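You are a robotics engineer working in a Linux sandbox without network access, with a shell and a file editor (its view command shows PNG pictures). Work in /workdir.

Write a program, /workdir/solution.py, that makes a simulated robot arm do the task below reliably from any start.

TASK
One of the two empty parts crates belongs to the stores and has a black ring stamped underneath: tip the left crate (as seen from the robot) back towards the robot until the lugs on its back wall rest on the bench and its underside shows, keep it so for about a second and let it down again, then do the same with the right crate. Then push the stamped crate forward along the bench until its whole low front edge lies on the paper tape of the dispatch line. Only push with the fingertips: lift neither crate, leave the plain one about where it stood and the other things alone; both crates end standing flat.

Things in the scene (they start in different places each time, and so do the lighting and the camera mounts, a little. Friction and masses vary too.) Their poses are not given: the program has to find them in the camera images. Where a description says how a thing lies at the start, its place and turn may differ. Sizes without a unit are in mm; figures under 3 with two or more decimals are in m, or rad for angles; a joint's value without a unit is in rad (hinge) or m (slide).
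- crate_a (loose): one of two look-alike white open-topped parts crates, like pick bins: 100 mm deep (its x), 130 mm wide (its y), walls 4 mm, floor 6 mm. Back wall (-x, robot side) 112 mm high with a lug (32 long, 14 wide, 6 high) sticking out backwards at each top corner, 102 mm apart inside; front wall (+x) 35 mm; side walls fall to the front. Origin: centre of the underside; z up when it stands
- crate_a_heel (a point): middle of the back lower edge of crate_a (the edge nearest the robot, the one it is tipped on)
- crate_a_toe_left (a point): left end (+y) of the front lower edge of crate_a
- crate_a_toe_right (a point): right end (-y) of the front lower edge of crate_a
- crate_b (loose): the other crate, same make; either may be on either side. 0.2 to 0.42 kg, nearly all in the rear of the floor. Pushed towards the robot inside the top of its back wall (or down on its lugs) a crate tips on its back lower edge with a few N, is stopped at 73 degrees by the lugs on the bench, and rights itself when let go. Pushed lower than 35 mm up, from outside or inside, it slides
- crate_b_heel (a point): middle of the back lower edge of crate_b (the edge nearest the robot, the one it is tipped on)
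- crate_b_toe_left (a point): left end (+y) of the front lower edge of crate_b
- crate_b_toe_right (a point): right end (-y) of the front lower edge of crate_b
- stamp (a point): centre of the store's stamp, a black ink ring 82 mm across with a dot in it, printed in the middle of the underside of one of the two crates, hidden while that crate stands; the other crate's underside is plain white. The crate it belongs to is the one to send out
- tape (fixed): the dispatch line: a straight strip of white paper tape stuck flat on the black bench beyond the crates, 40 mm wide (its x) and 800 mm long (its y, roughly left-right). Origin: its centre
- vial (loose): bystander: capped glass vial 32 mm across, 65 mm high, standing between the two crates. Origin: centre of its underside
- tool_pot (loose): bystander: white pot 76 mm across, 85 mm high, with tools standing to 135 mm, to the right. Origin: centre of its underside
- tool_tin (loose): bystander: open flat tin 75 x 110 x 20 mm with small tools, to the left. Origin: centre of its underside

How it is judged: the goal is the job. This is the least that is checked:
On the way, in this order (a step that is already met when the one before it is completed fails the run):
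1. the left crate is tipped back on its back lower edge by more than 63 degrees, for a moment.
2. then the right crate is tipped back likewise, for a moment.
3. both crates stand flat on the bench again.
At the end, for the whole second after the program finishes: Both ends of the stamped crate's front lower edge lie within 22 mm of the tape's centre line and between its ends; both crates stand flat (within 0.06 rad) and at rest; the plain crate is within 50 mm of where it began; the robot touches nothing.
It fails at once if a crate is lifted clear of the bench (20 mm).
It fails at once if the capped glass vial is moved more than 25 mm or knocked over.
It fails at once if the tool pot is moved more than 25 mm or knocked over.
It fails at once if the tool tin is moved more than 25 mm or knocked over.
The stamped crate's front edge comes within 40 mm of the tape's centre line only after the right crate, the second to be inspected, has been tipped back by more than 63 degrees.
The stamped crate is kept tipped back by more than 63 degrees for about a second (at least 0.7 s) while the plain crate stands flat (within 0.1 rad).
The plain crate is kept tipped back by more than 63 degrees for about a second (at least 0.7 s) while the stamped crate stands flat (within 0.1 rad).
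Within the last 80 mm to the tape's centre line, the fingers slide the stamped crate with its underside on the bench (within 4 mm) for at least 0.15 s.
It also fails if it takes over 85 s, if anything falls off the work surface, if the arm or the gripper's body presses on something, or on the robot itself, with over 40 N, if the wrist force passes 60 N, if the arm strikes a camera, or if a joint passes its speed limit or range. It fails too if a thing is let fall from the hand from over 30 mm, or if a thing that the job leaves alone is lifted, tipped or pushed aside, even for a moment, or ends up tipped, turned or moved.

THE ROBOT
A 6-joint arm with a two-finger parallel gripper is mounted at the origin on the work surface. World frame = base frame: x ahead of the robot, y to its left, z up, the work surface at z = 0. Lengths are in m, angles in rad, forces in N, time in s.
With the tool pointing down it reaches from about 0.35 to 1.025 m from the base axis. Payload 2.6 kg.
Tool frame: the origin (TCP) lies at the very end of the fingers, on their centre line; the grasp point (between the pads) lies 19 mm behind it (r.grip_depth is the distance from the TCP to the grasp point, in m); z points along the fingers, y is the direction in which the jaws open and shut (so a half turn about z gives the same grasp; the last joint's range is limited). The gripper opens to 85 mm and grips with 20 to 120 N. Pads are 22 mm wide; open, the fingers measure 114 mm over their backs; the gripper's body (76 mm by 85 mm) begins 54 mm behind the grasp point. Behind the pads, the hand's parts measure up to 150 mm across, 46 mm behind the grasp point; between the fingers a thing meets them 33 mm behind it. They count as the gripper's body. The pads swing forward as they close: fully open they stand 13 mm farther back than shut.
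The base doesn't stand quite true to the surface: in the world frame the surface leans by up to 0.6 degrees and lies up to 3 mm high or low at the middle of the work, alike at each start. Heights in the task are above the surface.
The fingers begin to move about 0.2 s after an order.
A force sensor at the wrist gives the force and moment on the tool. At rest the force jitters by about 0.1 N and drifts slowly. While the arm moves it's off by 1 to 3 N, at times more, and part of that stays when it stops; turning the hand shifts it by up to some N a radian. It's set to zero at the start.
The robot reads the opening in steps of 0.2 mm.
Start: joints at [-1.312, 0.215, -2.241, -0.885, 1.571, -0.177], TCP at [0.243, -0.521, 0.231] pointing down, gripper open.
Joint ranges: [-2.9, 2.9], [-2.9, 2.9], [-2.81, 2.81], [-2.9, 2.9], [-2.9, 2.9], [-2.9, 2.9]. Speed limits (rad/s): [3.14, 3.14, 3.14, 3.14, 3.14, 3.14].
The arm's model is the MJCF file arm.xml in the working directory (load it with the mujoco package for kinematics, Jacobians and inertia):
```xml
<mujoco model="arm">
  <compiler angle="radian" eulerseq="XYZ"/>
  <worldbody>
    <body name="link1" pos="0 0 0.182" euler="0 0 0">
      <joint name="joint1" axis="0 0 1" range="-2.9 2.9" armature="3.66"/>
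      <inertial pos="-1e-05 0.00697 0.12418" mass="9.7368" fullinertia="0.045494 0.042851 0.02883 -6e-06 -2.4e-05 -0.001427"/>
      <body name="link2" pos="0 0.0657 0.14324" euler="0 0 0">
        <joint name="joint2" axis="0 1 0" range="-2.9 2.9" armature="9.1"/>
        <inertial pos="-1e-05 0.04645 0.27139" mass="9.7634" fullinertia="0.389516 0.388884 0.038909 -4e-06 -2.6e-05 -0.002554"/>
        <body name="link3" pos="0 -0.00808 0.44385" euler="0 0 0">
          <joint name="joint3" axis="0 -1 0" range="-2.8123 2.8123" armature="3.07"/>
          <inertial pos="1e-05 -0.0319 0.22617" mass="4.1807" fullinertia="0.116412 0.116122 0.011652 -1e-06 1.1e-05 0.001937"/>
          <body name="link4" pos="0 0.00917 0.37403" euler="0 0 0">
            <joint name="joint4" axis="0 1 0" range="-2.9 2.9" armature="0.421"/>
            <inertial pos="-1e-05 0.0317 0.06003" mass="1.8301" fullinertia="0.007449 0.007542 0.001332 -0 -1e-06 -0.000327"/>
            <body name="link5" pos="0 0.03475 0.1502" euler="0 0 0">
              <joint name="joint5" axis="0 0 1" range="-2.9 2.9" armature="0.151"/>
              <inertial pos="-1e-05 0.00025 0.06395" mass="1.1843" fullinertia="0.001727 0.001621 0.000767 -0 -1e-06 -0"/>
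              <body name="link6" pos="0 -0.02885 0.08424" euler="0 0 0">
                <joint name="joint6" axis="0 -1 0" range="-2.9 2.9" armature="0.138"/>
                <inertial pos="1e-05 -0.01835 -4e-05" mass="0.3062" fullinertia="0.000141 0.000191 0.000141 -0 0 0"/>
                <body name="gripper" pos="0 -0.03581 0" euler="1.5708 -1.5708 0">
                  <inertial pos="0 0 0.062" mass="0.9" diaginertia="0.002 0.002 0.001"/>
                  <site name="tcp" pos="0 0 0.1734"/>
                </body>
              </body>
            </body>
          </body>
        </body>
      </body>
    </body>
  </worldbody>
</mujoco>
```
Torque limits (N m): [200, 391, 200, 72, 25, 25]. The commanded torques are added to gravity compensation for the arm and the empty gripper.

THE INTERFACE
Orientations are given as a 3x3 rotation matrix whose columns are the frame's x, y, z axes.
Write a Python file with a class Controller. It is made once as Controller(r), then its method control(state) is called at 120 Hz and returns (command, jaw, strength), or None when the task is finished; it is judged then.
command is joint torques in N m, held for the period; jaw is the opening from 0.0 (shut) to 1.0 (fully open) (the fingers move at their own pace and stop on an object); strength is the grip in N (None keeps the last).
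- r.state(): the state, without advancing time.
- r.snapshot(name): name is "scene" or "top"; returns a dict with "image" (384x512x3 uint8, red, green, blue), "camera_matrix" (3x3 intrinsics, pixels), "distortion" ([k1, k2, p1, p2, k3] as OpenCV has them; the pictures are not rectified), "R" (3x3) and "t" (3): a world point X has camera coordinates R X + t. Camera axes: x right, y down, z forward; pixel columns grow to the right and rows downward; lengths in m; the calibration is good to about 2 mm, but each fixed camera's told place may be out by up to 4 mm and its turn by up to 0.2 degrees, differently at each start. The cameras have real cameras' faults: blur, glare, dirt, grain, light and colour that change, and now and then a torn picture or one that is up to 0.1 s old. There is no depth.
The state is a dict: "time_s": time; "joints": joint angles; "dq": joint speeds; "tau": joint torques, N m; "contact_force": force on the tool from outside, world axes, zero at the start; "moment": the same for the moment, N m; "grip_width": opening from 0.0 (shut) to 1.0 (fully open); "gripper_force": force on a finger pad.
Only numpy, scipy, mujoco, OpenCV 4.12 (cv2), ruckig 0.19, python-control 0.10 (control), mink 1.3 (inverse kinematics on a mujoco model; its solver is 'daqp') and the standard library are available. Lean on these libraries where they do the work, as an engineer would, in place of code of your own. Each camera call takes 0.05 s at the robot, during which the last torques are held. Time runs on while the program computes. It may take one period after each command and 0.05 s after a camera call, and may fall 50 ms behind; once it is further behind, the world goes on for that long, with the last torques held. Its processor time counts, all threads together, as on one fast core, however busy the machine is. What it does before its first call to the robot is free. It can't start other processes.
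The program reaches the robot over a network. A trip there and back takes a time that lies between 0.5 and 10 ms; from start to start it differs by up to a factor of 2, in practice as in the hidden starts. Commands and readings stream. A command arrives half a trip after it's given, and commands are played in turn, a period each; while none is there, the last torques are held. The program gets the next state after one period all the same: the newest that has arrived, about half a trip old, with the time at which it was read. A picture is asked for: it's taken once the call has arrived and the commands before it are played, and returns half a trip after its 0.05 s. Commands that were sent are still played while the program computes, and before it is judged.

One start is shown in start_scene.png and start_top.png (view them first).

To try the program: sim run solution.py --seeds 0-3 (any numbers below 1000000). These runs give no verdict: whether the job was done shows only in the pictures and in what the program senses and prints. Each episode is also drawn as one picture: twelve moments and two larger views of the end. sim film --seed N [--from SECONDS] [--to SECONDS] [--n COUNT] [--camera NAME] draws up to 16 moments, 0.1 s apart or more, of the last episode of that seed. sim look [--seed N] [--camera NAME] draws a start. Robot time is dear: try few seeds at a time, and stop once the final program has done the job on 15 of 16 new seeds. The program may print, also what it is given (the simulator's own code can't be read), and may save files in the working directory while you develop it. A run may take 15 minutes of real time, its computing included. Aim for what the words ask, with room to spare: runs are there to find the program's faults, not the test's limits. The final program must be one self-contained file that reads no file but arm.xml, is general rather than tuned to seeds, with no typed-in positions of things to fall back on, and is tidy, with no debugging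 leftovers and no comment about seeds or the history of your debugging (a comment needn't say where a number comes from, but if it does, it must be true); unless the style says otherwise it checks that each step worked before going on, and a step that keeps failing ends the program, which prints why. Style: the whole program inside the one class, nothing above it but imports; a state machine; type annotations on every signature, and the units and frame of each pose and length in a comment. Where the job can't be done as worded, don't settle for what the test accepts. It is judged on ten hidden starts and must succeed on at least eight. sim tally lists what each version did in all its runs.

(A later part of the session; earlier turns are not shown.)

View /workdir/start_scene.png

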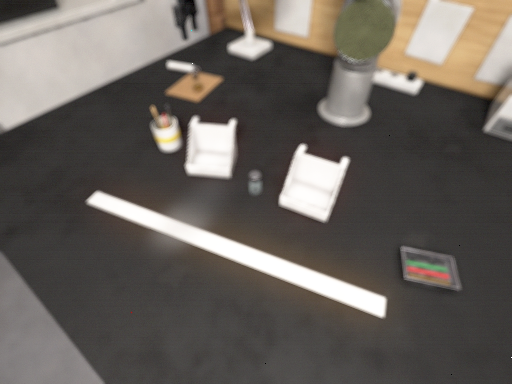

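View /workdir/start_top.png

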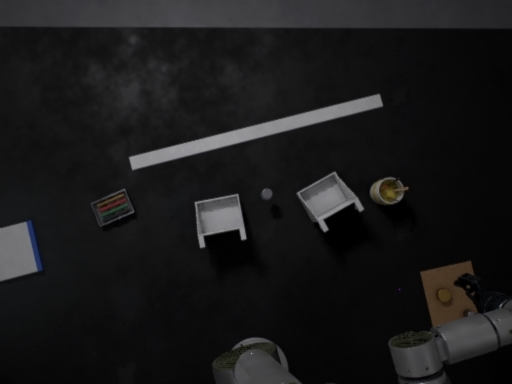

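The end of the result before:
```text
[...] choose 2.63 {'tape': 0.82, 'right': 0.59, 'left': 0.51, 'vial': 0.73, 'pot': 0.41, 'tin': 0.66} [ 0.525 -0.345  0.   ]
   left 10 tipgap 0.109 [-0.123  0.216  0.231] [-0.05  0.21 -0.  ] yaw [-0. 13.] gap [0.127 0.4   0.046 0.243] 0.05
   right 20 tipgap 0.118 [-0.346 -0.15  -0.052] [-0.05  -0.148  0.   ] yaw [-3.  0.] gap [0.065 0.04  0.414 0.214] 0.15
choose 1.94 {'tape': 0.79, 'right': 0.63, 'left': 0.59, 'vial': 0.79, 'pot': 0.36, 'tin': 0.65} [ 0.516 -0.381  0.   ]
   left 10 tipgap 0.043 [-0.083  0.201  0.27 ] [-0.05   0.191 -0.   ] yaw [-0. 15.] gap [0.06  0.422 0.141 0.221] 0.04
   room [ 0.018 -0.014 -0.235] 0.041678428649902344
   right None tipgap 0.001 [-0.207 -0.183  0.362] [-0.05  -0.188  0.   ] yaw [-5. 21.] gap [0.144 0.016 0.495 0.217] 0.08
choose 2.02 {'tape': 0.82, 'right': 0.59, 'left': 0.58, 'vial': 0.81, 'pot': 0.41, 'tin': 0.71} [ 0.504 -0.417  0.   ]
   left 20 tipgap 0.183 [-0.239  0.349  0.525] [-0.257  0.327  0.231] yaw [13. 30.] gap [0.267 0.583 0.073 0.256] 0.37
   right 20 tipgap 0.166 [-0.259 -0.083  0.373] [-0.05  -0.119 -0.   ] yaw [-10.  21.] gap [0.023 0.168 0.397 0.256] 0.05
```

```bash
cd /workdir; cat solution.py devtail.py > dev.py; time sim run dev.py --seeds 0; ls pics data | grep -v g17
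```

```text
seed 0: ran (50.59 s, 0.97 s of it while the program computed)
  peaks (forces smoothed over 0.04 s; joint_speed as a share of its limit): {'wrist_N': 17.26, 'joint_speed': 0.49}
  printed:
    [  1.3 s] found tape [ 0.718 -0.009  0.169], right [ 0.496 -0.234  0.589], left [0.544 0.157 0.304], vial [ 0.498 -0.012  0.   ], pot [ 0.552 -0.393  0.   ], tin [ 0.492  0.414 -0.05 ]
    [  9.3 s] left crate rested on its lugs at 74 deg, stamp score 0.03
    [ 15.5 s] left crate stands flat, (-0, -0) mm and -0.4 deg from where it was expected
    [ 23.1 s] right crate rested on its lugs at 75 deg, stamp score 0.26
    [ 29.0 s] right crate stands flat, (-0, -0) mm and -0.0 deg from where it was expected
    [ 34.7 s] the crate met something while sliding
    [ 38.7 s] right crate stands flat, (-13, 3) mm and 2.7 deg from where it was expected
    [ 49.2 s] right crate stands flat, (-11, 1) mm and 0.4 deg from where it was expected
    [ 49.3 s] done: the right crate's toes are [-11. -10.] mm from the tape's centre line
    saved 544_157
seed 0 drawn, picture: /workdir/pics/film_13_0.png
1 run
data:
r_544_157.pkl

pics:
film_13_0.png
look_1.png

real	1m45.623s
user	0m0.052s
sys	0m0.008s
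```

View /workdir/pics/film_13_0.png

```bash
cd /workdir; python -c "import matplotlib; print(matplotlib.__version__)"; cat > plot.py <<'E'
import pickle,sys,numpy as np,mujoco,cv2
d=pickle.load(open(f'data/r_{sys.argv[1]}.pkl','rb')); L=d['log']
m=mujoco.MjModel.from_xml_path('arm.xml'); D=mujoco.MjData(m)
def fk(q): D.qpos[:]=q; mujoco.mj_kinematics(m,D); return D.site_xpos[0].copy()
if len(sys.argv)>2: L=L[(L[:,0]>float(sys.argv[2]))&(L[:,0]<float(sys.argv[3]))]
t=L[:,0]; P=np.array([fk(q) for q in L[:,1:7]]); Pr=np.array([fk(q) for q in L[:,13:19]])
rows=[('tcp',P),('err mm',(Pr-P)*1e3),('qerr mrad',(L[:,13:19]-L[:,1:7])*1e3),('tau123',L[:,25:28]),('tau456',L[:,28:31]),('force',L[:,31:34])]
W,H=1800,230; out=[]
for n,Y in rows:
    im=np.full((H,W,3),255,np.uint8); lo,hi=Y.min(),Y.max(); fy=lambda y:(H-10-(y-lo)/(hi-lo)*(H-20))
    for g in np.linspace(lo,hi,5): cv2.line(im,(0,int(fy(g))),(W,int(fy(g))),(230,230,230)); cv2.putText(im,'%.2f'%g,(0,int(fy(g))+4),0,.4,(0,0,0))
    cv2.line(im,(0,int(fy(0))),(W,int(fy(0))),(120,120,120))
    for g in np.arange(np.ceil(t[0]),t[-1],2 if t[-1]-t[0]>20 else 1): x=int(50+(g-t[0])/(t[-1]-t[0])*(W-60)); cv2.line(im,(x,0),(x,H),(230,230,230)); cv2.putText(im,'%d'%g,(x,H-2),0,.4,(0,0,0))
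    for k in range(Y.shape[1]): cv2.polylines(im,[np.c_[50+(t-t[0])/(t[-1]-t[0])*(W-60),fy(Y[:,k])].astype(np.int32)],False,[(0,0,255),(0,160,0),(255,0,0),(0,180,220),(200,0,200),(0,0,0)][k])
    cv2.putText(im,n,(70,15),0,.6,(0,0,0)); out.append(im)
cv2.imwrite('z.png',np.vstack(out))
E
python plot.py 544_157
```

View /workdir/z.png

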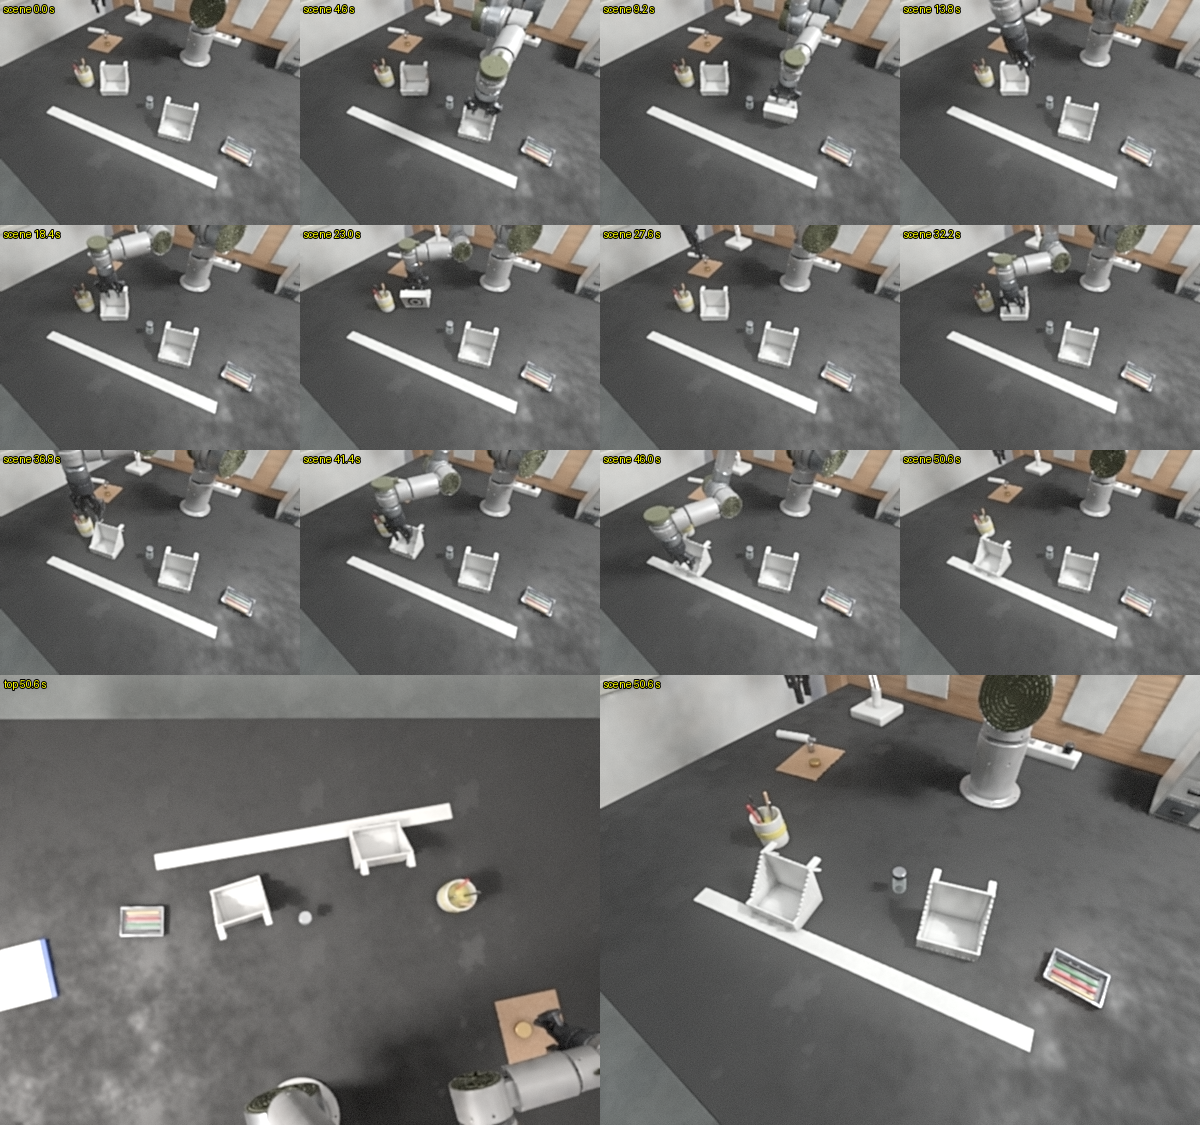

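```text
3.11.2
```

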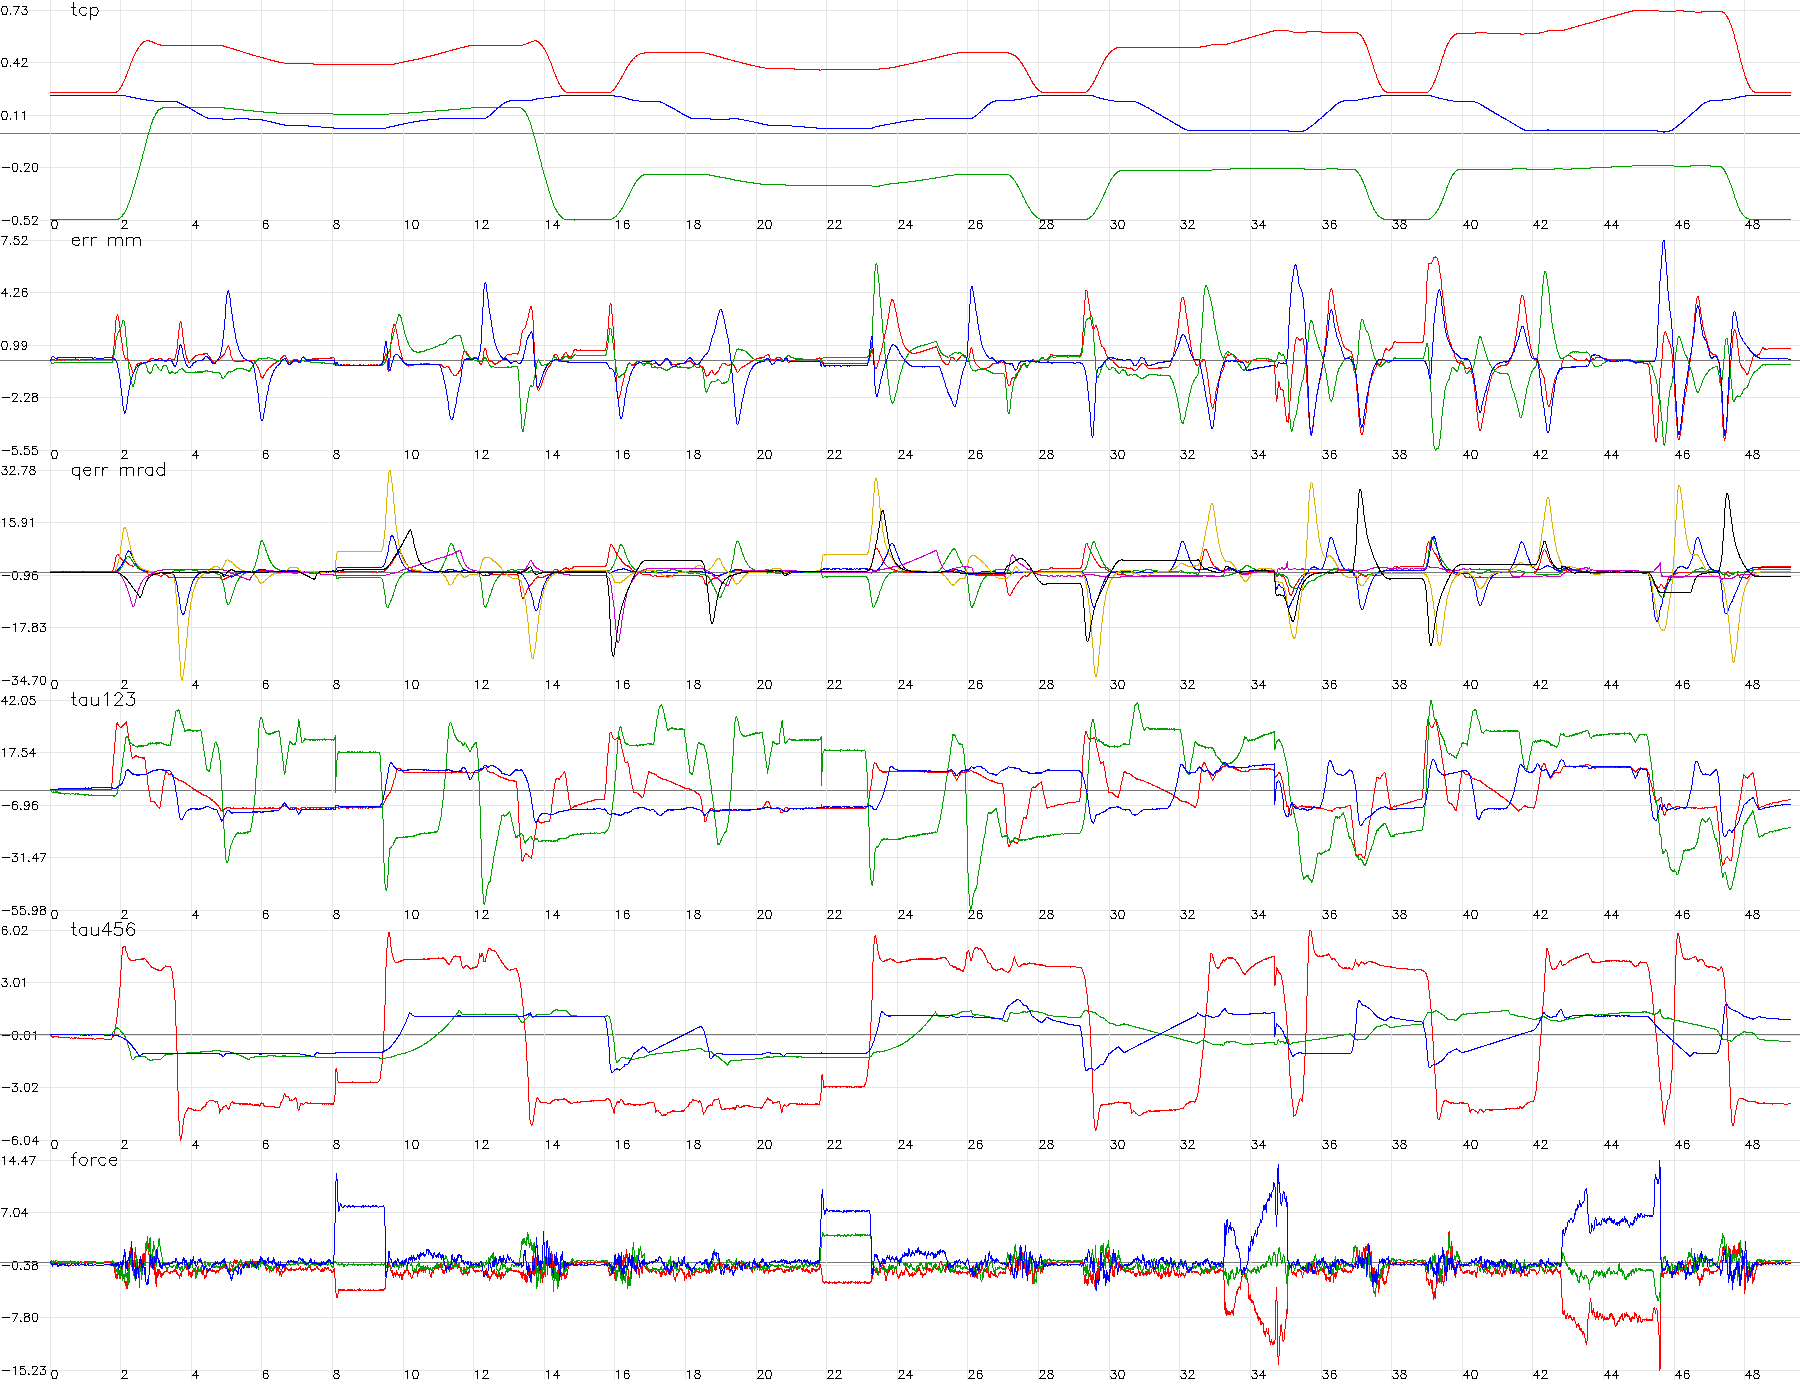

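```bash
cd /workdir; cat > fr.py <<'E'
import pickle,sys,numpy as np,mujoco,glob
import matplotlib; matplotlib.use('Agg'); import matplotlib.pyplot as plt
from scipy.signal import savgol_filter as sg
np.set_printoptions(precision=3,suppress=True,linewidth=160)
d=pickle.load(open(f'data/r_{sys.argv[1]}.pkl','rb')); L=d['log']
m=mujoco.MjModel.from_xml_path('arm.xml'); D=mujoco.MjData(m)
t=L[:,0]; q=L[:,1:7]; dq=L[:,7:13]; ddq=sg(dq,11,2,deriv=1,delta=1/120,axis=0); tau=sg(np.roll(L[:,25:31],1,0),11,2,axis=0)
F=[];G=[];P=[]
for a,b,c,u in zip(q,dq,ddq,tau):
    D.qpos[:]=a;D.qvel[:]=0;mujoco.mj_forward(m,D);g=D.qfrc_bias.copy();P.append(D.site_xpos[0].copy());D.qvel[:]=b;D.qacc[:]=c;mujoco.mj_inverse(m,D);F.append(u-(D.qfrc_inverse-g));G.append(g)
F=np.array(F);G=np.array(G);P=np.array(P)
fig,ax=plt.subplots(3,3,figsize=(18,13)); ax=ax.ravel()
for j in range(6):
    ax[j].scatter(dq[:,j],F[:,j],s=3,c=np.abs(G[:,j])); ax[j].set_xscale('symlog',linthresh=.02); ax[j].grid()
    k=(np.abs(dq[:,j])>.02)&(np.linalg.norm(L[:,31:34],axis=1)<3); sgn=np.sign(dq[k,j])
    A=np.c_[sgn,dq[k,j],sgn*np.abs(G[k,j]),np.ones(k.sum())]; x=np.linalg.lstsq(A,F[k,j],rcond=None)[0]; print(j,x,(A@x-F[k,j]).std(),np.abs(G[k,j]).mean())
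for a,(t0,t1) in zip(ax[6:],((32,36),(41.5,46))):
    k=(t>t0)&(t<t1); a.plot(t[k],L[k,31:34]); a.plot(t[k],P[k,2]*1e3,'k'); a.plot(t[k],(np.linalg.norm(P[k,:2]-P[k][0,:2],axis=1)*1e3).clip(0,40),'m'); a.grid()
ax[8].hist(np.diff(t).clip(0,.03),50)
plt.tight_layout();plt.savefig('z.png',dpi=90)
E
python fr.py 544_157; sim film --seed 0 --from 42 --to 46 --n 4
```

View /workdir/z.png

```text
0 [ 8.342  4.651  0.    -0.08 ] 0.39972617298040414 0.0
1 [20.653 16.847  0.03   0.066] 0.47247923928893926 43.99780145149127
2 [ 8.704  4.549  0.026 -0.109] 0.2706085140618965 14.334237410758268
3 [3.526 1.096 0.071 0.055] 0.11411014044559811 6.222838654153934
4 [ 1.207  0.447  0.124 -0.025] 0.0671486203275886 0.08335441689407685
5 [ 1.065  0.425 29.988 -0.003] 0.011770041244985352 3.969585717303464e-06
picture: /workdir/pics/part_0_0.png
```

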